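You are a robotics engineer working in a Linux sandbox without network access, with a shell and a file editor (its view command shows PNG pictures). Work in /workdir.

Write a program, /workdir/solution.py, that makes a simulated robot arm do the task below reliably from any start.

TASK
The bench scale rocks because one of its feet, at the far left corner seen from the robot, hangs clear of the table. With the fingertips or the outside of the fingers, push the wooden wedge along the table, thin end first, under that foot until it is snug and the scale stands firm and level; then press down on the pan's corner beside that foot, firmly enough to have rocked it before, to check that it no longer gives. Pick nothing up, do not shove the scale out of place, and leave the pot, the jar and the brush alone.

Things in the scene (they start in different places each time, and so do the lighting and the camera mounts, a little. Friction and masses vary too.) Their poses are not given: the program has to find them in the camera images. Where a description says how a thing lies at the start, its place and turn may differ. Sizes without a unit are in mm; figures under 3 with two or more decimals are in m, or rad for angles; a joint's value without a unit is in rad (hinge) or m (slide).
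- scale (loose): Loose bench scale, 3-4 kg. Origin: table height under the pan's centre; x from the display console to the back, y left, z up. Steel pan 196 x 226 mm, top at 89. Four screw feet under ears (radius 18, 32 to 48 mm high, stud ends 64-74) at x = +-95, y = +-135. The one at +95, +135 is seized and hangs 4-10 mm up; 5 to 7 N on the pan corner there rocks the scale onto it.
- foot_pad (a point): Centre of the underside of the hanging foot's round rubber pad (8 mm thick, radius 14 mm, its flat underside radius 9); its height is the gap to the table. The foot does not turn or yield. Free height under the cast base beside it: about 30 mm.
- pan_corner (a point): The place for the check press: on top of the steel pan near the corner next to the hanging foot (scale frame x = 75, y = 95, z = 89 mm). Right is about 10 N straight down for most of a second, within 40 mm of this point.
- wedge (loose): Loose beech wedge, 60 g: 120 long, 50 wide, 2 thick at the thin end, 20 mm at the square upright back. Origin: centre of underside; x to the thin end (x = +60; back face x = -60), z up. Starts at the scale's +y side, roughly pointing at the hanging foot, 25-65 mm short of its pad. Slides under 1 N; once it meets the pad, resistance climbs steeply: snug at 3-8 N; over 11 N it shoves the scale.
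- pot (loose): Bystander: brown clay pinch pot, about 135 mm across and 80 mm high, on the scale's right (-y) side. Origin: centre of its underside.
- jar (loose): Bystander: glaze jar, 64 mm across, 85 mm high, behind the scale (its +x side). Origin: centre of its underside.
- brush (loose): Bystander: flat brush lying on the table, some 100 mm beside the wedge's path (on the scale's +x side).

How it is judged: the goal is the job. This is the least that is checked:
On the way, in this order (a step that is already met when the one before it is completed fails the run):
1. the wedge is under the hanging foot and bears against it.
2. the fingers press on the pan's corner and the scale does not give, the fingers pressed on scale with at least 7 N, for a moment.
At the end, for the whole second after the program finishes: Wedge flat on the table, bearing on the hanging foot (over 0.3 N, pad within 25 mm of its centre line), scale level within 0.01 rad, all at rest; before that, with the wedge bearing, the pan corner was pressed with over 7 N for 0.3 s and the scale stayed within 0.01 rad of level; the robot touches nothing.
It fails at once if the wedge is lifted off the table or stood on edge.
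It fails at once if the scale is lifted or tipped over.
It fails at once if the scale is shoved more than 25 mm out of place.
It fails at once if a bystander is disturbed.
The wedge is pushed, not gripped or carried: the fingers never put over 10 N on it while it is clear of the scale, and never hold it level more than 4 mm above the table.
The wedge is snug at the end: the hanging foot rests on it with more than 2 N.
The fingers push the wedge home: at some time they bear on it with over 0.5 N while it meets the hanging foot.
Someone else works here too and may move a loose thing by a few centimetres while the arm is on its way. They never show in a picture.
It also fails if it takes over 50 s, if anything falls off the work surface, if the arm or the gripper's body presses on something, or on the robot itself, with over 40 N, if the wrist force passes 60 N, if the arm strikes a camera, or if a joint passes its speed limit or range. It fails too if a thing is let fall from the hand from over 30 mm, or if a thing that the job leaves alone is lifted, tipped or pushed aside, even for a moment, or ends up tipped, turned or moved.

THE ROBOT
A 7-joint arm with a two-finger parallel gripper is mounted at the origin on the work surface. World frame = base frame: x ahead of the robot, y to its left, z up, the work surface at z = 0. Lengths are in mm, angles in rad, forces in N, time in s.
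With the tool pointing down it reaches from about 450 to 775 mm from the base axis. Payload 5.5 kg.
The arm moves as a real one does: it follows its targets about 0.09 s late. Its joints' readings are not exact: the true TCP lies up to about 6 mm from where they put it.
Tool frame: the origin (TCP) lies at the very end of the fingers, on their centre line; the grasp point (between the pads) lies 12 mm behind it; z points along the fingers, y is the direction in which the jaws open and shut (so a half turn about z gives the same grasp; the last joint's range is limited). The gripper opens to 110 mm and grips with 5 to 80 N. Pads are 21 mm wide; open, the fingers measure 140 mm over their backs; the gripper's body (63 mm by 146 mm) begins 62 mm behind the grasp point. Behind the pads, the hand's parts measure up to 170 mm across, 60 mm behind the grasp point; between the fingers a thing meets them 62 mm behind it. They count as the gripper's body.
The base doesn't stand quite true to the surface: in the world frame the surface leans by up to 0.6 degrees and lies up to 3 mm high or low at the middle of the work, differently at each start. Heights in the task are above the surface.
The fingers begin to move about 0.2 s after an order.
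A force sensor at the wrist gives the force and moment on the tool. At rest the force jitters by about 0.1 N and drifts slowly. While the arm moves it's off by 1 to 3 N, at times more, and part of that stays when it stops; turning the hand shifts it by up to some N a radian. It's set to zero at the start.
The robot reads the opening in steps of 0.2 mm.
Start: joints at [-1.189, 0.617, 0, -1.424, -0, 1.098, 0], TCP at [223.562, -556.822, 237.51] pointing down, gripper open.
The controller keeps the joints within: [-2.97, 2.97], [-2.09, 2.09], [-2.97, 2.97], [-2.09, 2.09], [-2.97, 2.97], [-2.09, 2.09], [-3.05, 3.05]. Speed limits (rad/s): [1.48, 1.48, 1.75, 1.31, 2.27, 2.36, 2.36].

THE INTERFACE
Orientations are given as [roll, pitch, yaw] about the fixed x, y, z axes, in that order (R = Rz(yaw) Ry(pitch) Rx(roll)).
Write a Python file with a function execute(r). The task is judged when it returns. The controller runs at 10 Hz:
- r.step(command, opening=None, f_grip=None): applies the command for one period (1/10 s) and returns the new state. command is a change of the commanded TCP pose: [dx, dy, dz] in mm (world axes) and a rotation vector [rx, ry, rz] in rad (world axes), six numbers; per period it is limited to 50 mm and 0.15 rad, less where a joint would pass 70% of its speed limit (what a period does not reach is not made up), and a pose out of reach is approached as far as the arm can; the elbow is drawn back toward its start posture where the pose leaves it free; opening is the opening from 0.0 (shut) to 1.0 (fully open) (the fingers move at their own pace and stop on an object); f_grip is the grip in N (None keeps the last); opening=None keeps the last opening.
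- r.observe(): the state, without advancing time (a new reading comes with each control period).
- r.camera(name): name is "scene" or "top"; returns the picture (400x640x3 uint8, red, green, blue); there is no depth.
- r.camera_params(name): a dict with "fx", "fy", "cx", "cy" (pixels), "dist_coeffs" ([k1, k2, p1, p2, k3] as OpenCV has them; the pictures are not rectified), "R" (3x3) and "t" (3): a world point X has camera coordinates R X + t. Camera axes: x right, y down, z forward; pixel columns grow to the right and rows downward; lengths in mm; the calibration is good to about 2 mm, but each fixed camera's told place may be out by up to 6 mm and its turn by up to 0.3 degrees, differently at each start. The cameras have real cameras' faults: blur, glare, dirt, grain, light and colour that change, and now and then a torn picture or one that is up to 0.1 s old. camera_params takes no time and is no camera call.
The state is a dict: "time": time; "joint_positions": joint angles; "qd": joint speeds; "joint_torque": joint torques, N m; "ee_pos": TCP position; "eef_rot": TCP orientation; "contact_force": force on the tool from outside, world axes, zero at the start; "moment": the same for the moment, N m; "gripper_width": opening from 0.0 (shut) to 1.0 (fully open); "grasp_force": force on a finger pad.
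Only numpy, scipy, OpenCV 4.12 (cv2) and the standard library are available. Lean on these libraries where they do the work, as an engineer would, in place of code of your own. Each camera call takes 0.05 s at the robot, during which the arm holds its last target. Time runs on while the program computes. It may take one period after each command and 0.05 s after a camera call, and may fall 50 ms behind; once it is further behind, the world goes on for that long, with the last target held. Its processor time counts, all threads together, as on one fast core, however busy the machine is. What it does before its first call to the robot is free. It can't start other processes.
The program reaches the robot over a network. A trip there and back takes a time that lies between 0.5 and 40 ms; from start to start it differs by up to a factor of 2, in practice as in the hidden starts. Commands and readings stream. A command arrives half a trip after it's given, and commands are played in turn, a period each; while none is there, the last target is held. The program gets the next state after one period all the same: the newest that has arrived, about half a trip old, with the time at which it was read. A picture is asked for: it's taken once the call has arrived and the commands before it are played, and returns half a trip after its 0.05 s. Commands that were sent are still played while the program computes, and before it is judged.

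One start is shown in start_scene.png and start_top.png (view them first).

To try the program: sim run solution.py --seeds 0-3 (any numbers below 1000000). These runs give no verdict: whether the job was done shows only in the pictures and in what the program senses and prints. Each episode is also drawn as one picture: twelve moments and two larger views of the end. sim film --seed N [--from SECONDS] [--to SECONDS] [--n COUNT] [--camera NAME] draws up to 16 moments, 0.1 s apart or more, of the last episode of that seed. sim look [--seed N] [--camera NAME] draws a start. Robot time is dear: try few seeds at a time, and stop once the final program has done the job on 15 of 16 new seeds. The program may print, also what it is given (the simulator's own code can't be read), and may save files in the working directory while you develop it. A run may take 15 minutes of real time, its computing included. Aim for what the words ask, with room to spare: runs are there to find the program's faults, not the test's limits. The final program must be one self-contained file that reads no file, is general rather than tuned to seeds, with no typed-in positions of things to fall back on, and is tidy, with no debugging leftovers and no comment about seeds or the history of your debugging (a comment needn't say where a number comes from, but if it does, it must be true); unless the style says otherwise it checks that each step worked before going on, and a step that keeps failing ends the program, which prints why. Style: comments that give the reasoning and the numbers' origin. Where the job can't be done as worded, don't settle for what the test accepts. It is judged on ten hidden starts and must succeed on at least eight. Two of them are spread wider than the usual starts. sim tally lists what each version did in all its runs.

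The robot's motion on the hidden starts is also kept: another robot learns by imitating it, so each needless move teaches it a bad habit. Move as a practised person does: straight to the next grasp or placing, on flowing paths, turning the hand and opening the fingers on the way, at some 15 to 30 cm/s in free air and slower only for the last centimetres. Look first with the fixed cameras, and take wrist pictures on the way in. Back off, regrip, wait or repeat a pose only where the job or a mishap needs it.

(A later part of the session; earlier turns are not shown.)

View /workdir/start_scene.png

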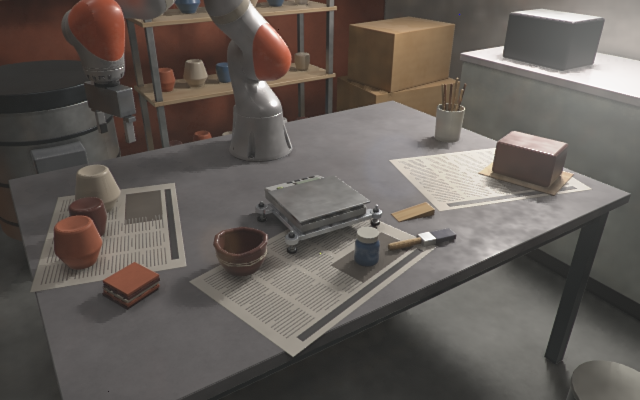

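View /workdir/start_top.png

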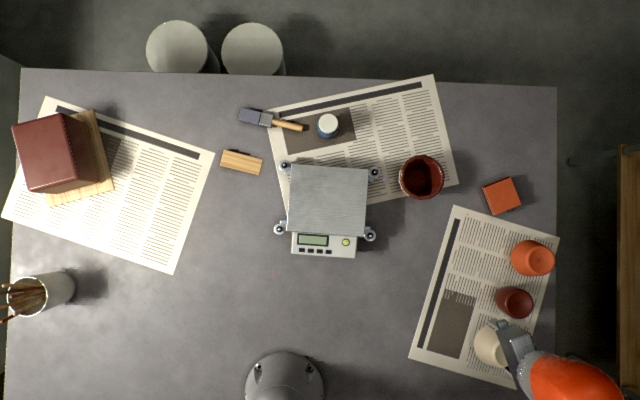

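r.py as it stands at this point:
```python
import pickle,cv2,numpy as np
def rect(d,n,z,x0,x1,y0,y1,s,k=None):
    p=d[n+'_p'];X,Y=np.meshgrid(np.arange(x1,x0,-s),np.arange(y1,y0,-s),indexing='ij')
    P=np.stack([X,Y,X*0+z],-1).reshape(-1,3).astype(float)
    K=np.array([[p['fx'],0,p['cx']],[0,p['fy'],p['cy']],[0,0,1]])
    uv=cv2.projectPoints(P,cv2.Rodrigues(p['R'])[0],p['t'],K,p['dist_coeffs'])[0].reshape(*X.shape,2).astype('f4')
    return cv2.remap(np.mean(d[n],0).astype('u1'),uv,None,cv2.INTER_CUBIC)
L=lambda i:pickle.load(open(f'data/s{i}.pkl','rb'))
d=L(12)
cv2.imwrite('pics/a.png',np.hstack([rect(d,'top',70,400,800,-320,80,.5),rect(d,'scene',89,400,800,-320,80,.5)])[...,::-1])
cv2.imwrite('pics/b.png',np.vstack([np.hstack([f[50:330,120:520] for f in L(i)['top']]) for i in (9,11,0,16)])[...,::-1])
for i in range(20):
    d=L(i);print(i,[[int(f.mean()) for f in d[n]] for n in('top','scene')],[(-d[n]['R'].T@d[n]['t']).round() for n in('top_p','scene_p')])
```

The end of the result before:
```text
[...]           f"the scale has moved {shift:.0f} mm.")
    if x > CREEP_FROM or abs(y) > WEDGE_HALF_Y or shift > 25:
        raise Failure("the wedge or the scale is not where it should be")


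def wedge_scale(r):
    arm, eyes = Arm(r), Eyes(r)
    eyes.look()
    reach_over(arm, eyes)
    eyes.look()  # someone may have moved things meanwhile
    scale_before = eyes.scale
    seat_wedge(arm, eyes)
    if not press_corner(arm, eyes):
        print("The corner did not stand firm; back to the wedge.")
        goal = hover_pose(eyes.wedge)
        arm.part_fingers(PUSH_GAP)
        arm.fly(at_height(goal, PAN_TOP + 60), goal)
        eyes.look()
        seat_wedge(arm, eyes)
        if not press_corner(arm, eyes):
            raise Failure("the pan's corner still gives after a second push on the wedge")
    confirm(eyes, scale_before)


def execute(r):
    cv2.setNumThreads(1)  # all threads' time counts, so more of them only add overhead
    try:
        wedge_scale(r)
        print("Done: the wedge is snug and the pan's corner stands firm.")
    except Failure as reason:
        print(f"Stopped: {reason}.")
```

```bash
cd /workdir; sim run solution.py --seeds 1000-1007 | grep -v printed: | sed 's/(forces smoothed.*limit)//'
```

```text
seed 1000: ran (17.72 s, 0.08 s of it while the program computed)
  peaks : {'wrist_N': 15.2, 'joint_speed': 0.35}
    Pushed the wedge with 5.1 N.
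    Pressed the corner with 10.1 N; it sank 0.00 mm.
    The wedge is hidden from the cameras; it was checked by touch only.
    Done: the wedge is snug and the pan's corner stands firm.
seed 1001: ran (15.13 s, 0.08 s of it while the program computed)
  peaks : {'wrist_N': 12.18, 'joint_speed': 0.42}
    Pushed the wedge with 4.9 N.
    Pressed the corner with 9.8 N; it sank 0.07 mm.
    The foot is 14 mm up the wedge, 6 mm off its centre line; the scale has moved 1 mm.
    Done: the wedge is snug and the pan's corner stands firm.
seed 1002: ran (14.12 s, 0.08 s of it while the program computed)
  peaks : {'wrist_N': 15.08, 'joint_speed': 0.4}
    Pushed the wedge with 5.5 N.
    Pressed the corner with 9.9 N; it sank -0.00 mm.
    The foot is 19 mm up the wedge, 15 mm off its centre line; the scale has moved 2 mm.
    Done: the wedge is snug and the pan's corner stands firm.
seed 1003: ran (18.02 s, 0.07 s of it while the program computed)
  peaks : {'wrist_N': 13.74, 'joint_speed': 0.35}
    Pushed the wedge with 5.3 N.
    Pressed the corner with 9.9 N; it sank 0.02 mm.
    The foot is 48 mm up the wedge, 0 mm off its centre line; the scale has moved 2 mm.
    Done: the wedge is snug and the pan's corner stands firm.
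seed 1004: ran (16.81 s, 0.08 s of it while the program computed)
  peaks : {'wrist_N': 14.98, 'joint_speed': 0.4}
    Pushed the wedge with 5.2 N.
    Pressed the corner with 9.8 N; it sank 0.03 mm.
    The foot is 34 mm up the wedge, 3 mm off its centre line; the scale has moved 3 mm.
    Done: the wedge is snug and the pan's corner stands firm.
seed 1005: ran (16.31 s, 0.07 s of it while the program computed)
  peaks : {'wrist_N': 11.44, 'joint_speed': 0.35}
    Pushed the wedge with 5.5 N.
    Pressed the corner with 9.9 N; it sank 0.04 mm.
    The foot is 26 mm up the wedge, 1 mm off its centre line; the scale has moved 0 mm.
    Done: the wedge is snug and the pan's corner stands firm.
seed 1006: ran (15.02 s, 0.08 s of it while the program computed)
  peaks : {'wrist_N': 11.87, 'joint_speed': 0.36}
    Pushed the wedge with 5.0 N.
    Pressed the corner with 9.9 N; it sank 0.03 mm.
    The foot is 12 mm up the wedge, 3 mm off its centre line; the scale has moved 1 mm.
    Done: the wedge is snug and the pan's corner stands firm.
seed 1007: ran (17.72 s, 0.07 s of it while the program computed)
  peaks : {'wrist_N': 13.62, 'joint_speed': 0.37}
    Pushed the wedge with 4.7 N.
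    Pressed the corner with 10.1 N; it sank 0.00 mm.
    The foot is 36 mm up the wedge, 2 mm off its centre line; the scale has moved 1 mm.
    Done: the wedge is snug and the pan's corner stands firm.
seed 1000 drawn, picture: /workdir/pics/film_59_1000.png
seed 1001 drawn, picture: /workdir/pics/film_59_1001.png
seed 1002 drawn, picture: /workdir/pics/film_59_1002.png
seed 1003 drawn, picture: /workdir/pics/film_59_1003.png
seed 1004 drawn, picture: /workdir/pics/film_59_1004.png
seed 1005 drawn, picture: /workdir/pics/film_59_1005.png
seed 1006 drawn, picture: /workdir/pics/film_59_1006.png
seed 1007 drawn, picture: /workdir/pics/film_59_1007.png
8 run
```

```bash
cd /workdir; sim run solution.py --seeds 1008-1015 | grep -v printed: | sed 's/(forces smoothed.*limit)//'
python3 - <<'E'
import cv2,glob,numpy as np
T=[]
for s in range(1000,1016):
    im=cv2.imread(sorted(glob.glob(f'pics/film_*_{s}.png'))[-1])[850:980,860:1060]
    im=cv2.resize(im,None,fx=2.4,fy=2.4,interpolation=cv2.INTER_CUBIC);cv2.putText(im,str(s),(5,20),0,.6,(0,255,255),2);T.append(im)
cv2.imwrite('pics/a.png',np.vstack([np.hstack(T[i:i+4]) for i in range(0,16,4)]))
E
```

View /workdir/pics/a.png

View /workdir/pics/film_59_1002.png

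```text
seed 1008: ran (16.35 s, 0.09 s of it while the program computed)
  peaks : {'wrist_N': 13.47, 'joint_speed': 0.4}
    Pushed the wedge with 4.5 N.
    Pressed the corner with 9.9 N; it sank 0.02 mm.
    The foot is 33 mm up the wedge, 4 mm off its centre line; the scale has moved 2 mm.
    Done: the wedge is snug and the pan's corner stands firm.
seed 1009: ran (14.76 s, 0.07 s of it while the program computed)
  peaks : {'wrist_N': 13.29, 'joint_speed': 0.38}
    Pushed the wedge with 5.4 N.
    Pressed the corner with 10.3 N; it sank 0.01 mm.
    The foot is 7 mm up the wedge, 2 mm off its centre line; the scale has moved 0 mm.
    Done: the wedge is snug and the pan's corner stands firm.
seed 1010: ran (16.58 s, 0.09 s of it while the program computed)
  peaks : {'wrist_N': 14.49, 'joint_speed': 0.36}
    Pushed the wedge with 5.2 N.
    Pressed the corner with 10.3 N; it sank 0.01 mm.
    The foot is 41 mm up the wedge, 1 mm off its centre line; the scale has moved 0 mm.
    Done: the wedge is snug and the pan's corner stands firm.
seed 1011: ran (14.02 s, 0.08 s of it while the program computed)
  peaks : {'wrist_N': 12.65, 'joint_speed': 0.35}
    Pushed the wedge with 5.1 N.
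    Pressed the corner with 10.3 N; it sank 0.01 mm.
    The foot is 6 mm up the wedge, 3 mm off its centre line; the scale has moved 1 mm.
    Done: the wedge is snug and the pan's corner stands firm.
seed 1012: ran (27.79 s, 0.07 s of it while the program computed)
  peaks : {'wrist_N': 15.69, 'joint_speed': 0.4}
    The wedge did not go home; backing off.
    The wedge did not go home; backing off.
    Pushed the wedge with 4.7 N.
    Pressed the corner with 10.1 N; it sank 0.07 mm.
    The foot is 41 mm up the wedge, 8 mm off its centre line; the scale has moved 1 mm.
    Done: the wedge is snug and the pan's corner stands firm.
seed 1013: ran (17.19 s, 0.1 s of it while the program computed)
  peaks : {'wrist_N': 16.53, 'joint_speed': 0.37}
    Pushed the wedge with 5.5 N.
    Pressed the corner with 10.0 N; it sank -0.00 mm.
    The foot is 39 mm up the wedge, 4 mm off its centre line; the scale has moved 0 mm.
    Done: the wedge is snug and the pan's corner stands firm.
seed 1014: ran (18.64 s, 0.08 s of it while the program computed)
  peaks : {'wrist_N': 15.29, 'joint_speed': 0.4}
    Pushed the wedge with 4.7 N.
    Pressed the corner with 10.1 N; it sank 0.02 mm.
    The foot is 52 mm up the wedge, 5 mm off its centre line; the scale has moved 1 mm.
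    Done: the wedge is snug and the pan's corner stands firm.
seed 1015: ran (16.47 s, 0.07 s of it while the program computed)
  peaks : {'wrist_N': 12.75, 'joint_speed': 0.48}
    Pushed the wedge with 4.6 N.
    Pressed the corner with 10.0 N; it sank 0.01 mm.
    The foot is 31 mm up the wedge, 4 mm off its centre line; the scale has moved 1 mm.
    Done: the wedge is snug and the pan's corner stands firm.
seed 1008 drawn, picture: /workdir/pics/film_67_1008.png
seed 1009 drawn, picture: /workdir/pics/film_67_1009.png
seed 1010 drawn, picture: /workdir/pics/film_67_1010.png
seed 1011 drawn, picture: /workdir/pics/film_67_1011.png
seed 1012 drawn, picture: /workdir/pics/film_67_1012.png
seed 1013 drawn, picture: /workdir/pics/film_67_1013.png
seed 1014 drawn, picture: /workdir/pics/film_67_1014.png
seed 1015 drawn, picture: /workdir/pics/film_67_1015.png
8 run
```

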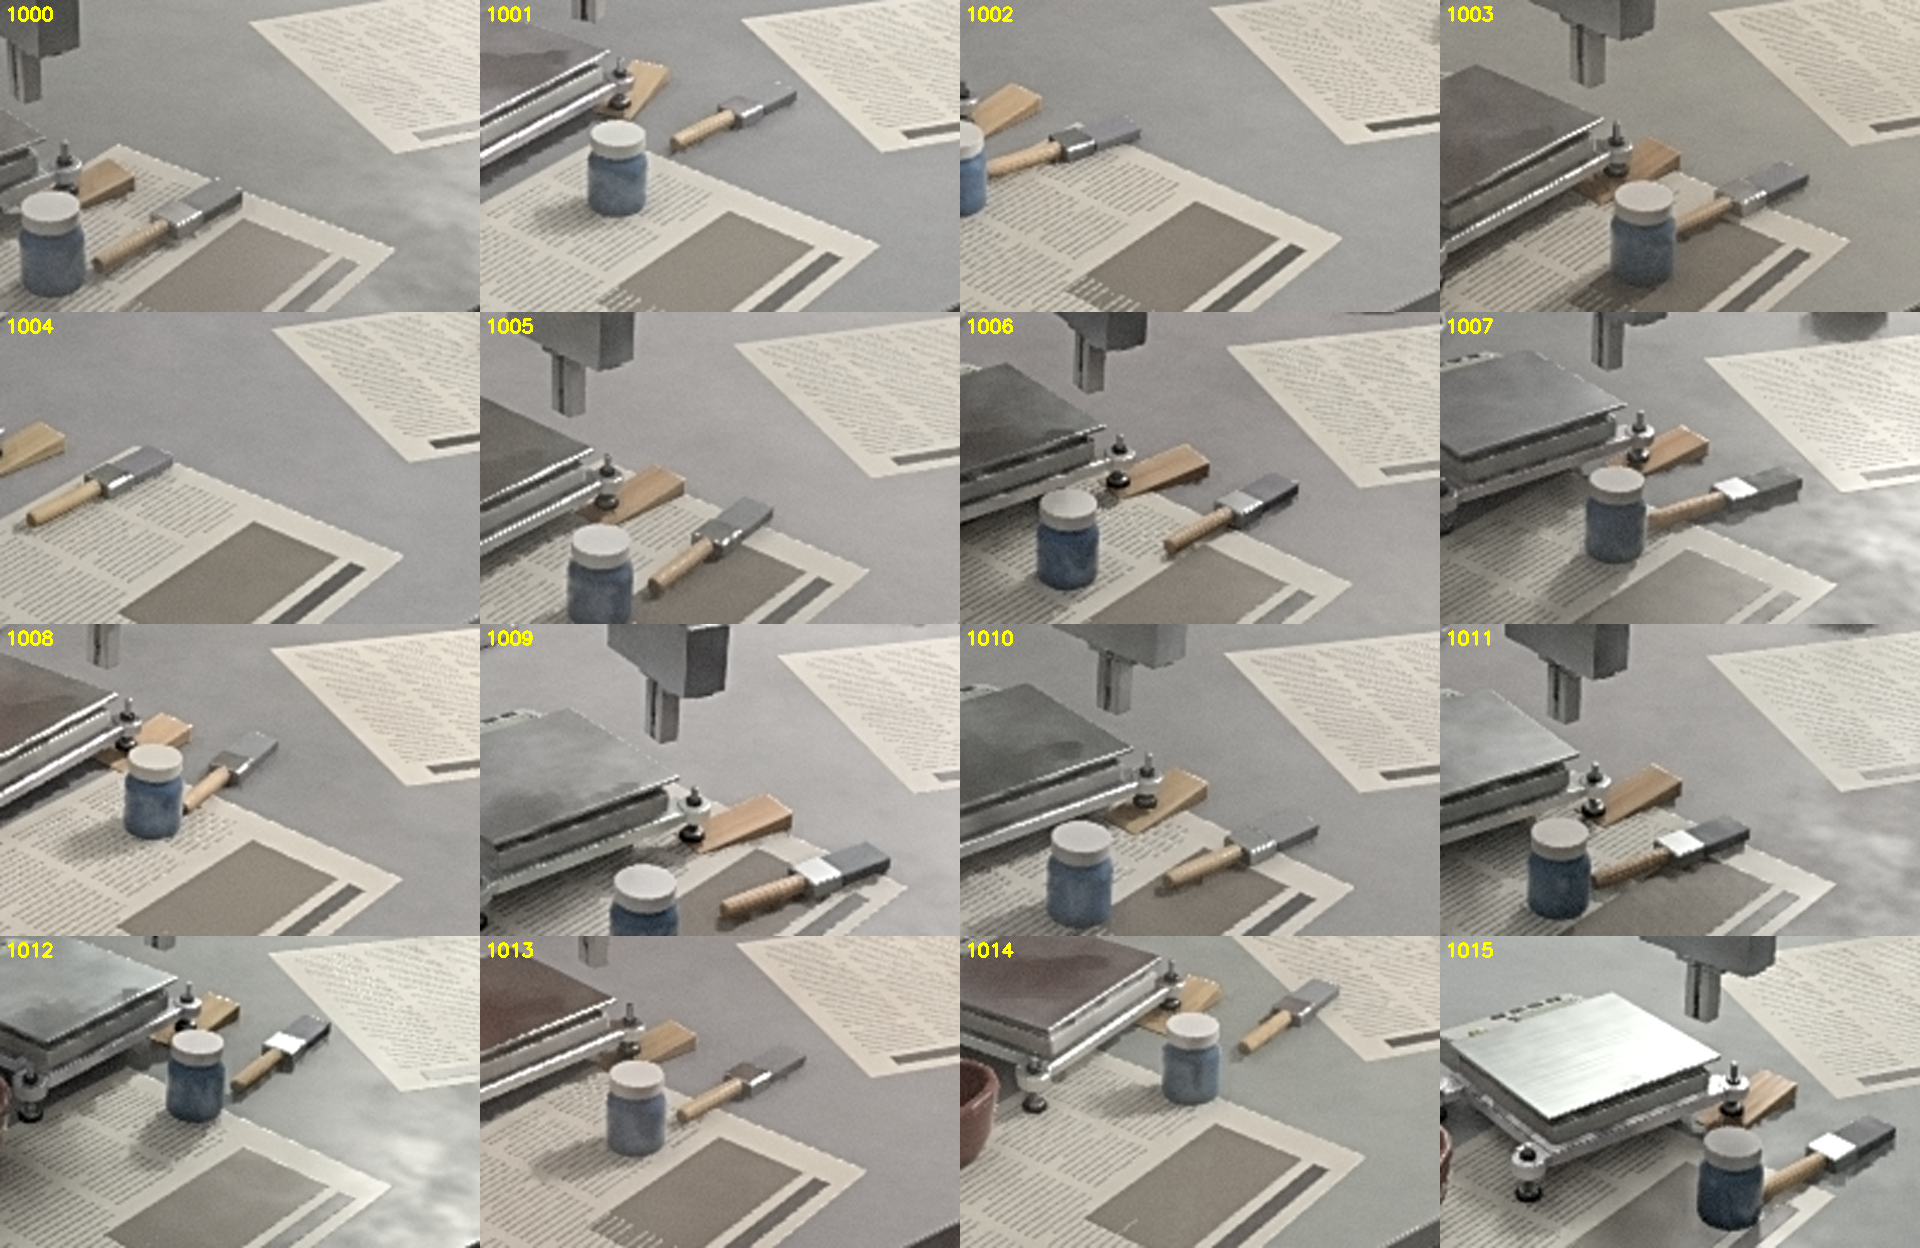

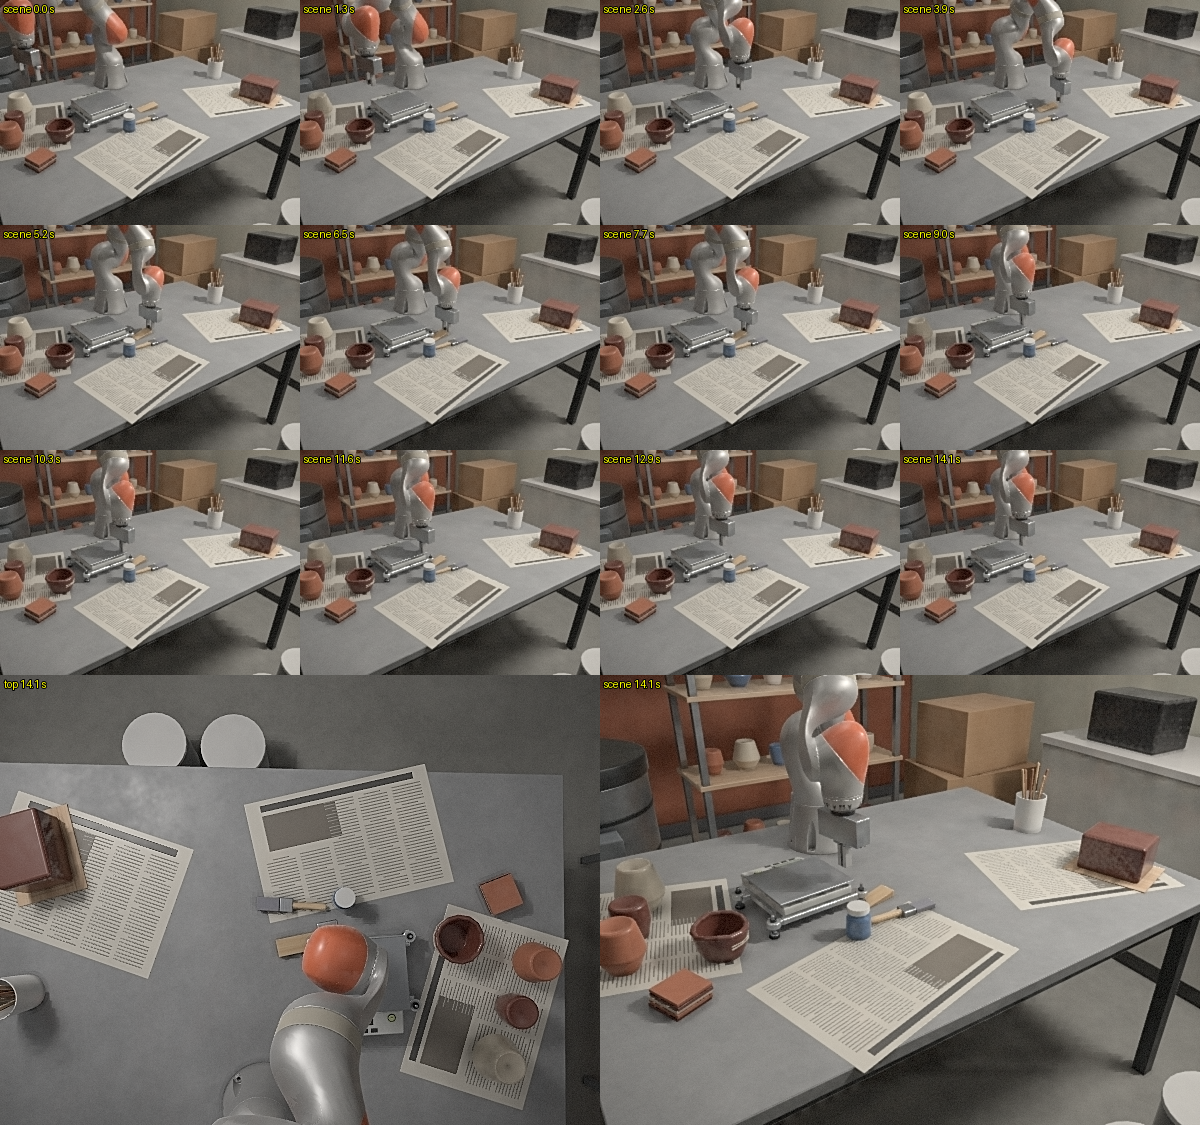

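```bash
cd /workdir; sim film --seed 1012 --from 3 --to 21 --n 16 --camera top | tee o.txt; cp $(grep -o '/workdir/pics/[^ ]*png' o.txt | head -1) pics/a.png; sim tally | tail -25
```

View /workdir/pics/a.png

```text
picture: /workdir/pics/part_0_1012.png
versions 1-3: 21 runs
version 4, dbg.py: 4 runs, on seeds 0-3; peak wrist force 29 N, highest fall 0 mm, largest shift of a thing to be left alone 10 mm
version 5, dbg.py: 6 runs, on seeds 2-7; peak wrist force 2 N, highest fall 0 mm, largest shift of a thing to be left alone 0 mm
version 6, dbg.py: 1 runs, on seeds 1; peak wrist force 11 N, highest fall 0 mm, largest shift of a thing to be left alone 1 mm
version 7, dbg.py: 4 runs, on seeds 8-11; peak wrist force 0 N, highest fall 0 mm, largest shift of a thing to be left alone 0 mm
version 8, dbg.py: 9 runs, on seeds 11,20-27; peak wrist force 18 N, highest fall 0 mm, largest shift of a thing to be left alone 0 mm
version 9, f_high.py: 1 runs, on seeds 25; peak wrist force 18 N, highest fall 0 mm, largest shift of a thing to be left alone 0 mm
version 10, f_low.py: 1 runs, on seeds 25; peak wrist force 60 N, highest fall 0 mm, largest shift of a thing to be left alone 0 mm
version 11, f_loose.py: 1 runs, on seeds 23; peak wrist force 11 N, highest fall 0 mm, largest shift of a thing to be left alone 0 mm
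version 12, f_swing1.py: 1 runs, on seeds 10; peak wrist force 20 N, highest fall 0 mm, largest shift of a thing to be left alone 1 mm
version 13, f_swing-1.py: 1 runs, on seeds 12; peak wrist force 16 N, highest fall 0 mm, largest shift of a thing to be left alone 0 mm
version 14, f_high.py: 1 runs, on seeds 9; peak wrist force 15 N, highest fall 0 mm, largest shift of a thing to be left alone 0 mm
version 15, solution.py as it stands: 16 runs, on seeds 1000-1015; peak wrist force 16 N, highest fall 0 mm, largest shift of a thing to be left alone 0 mm
```

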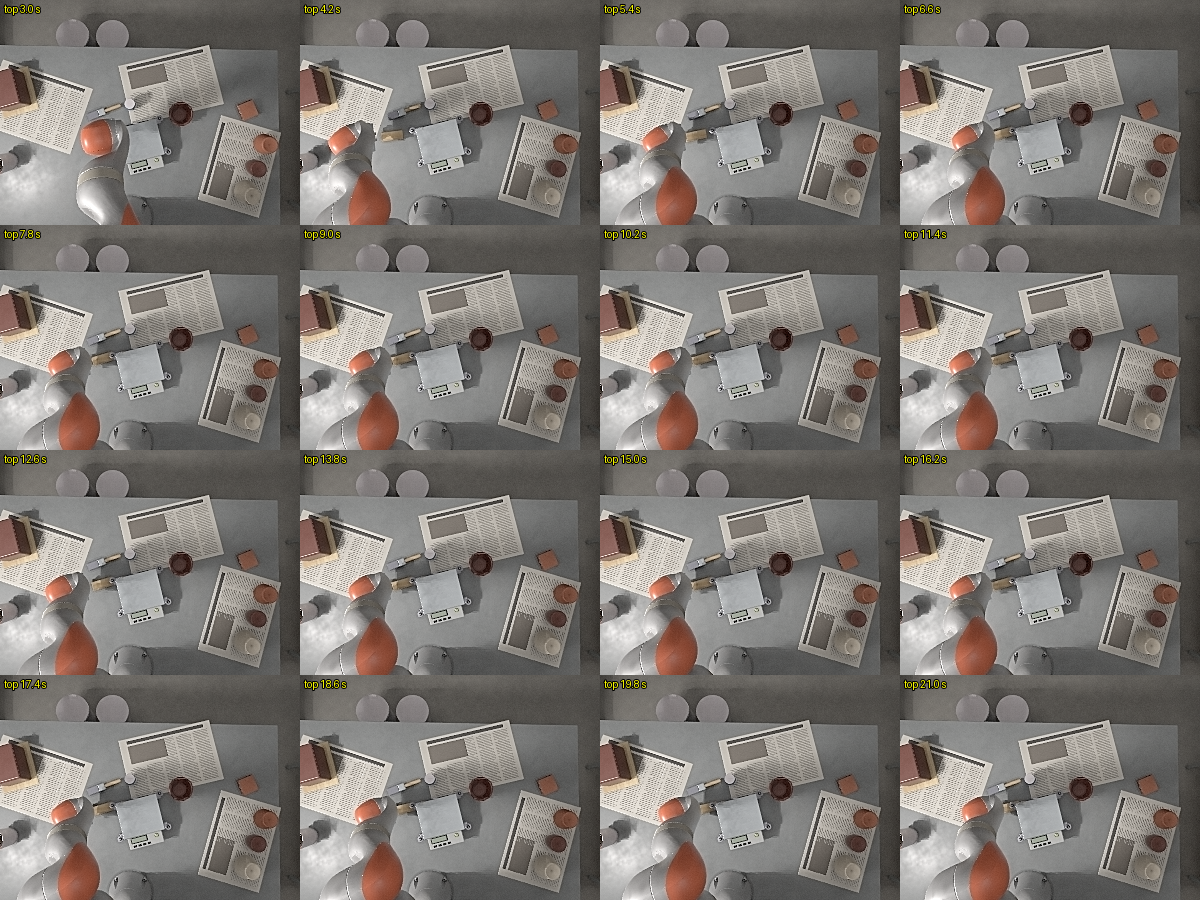

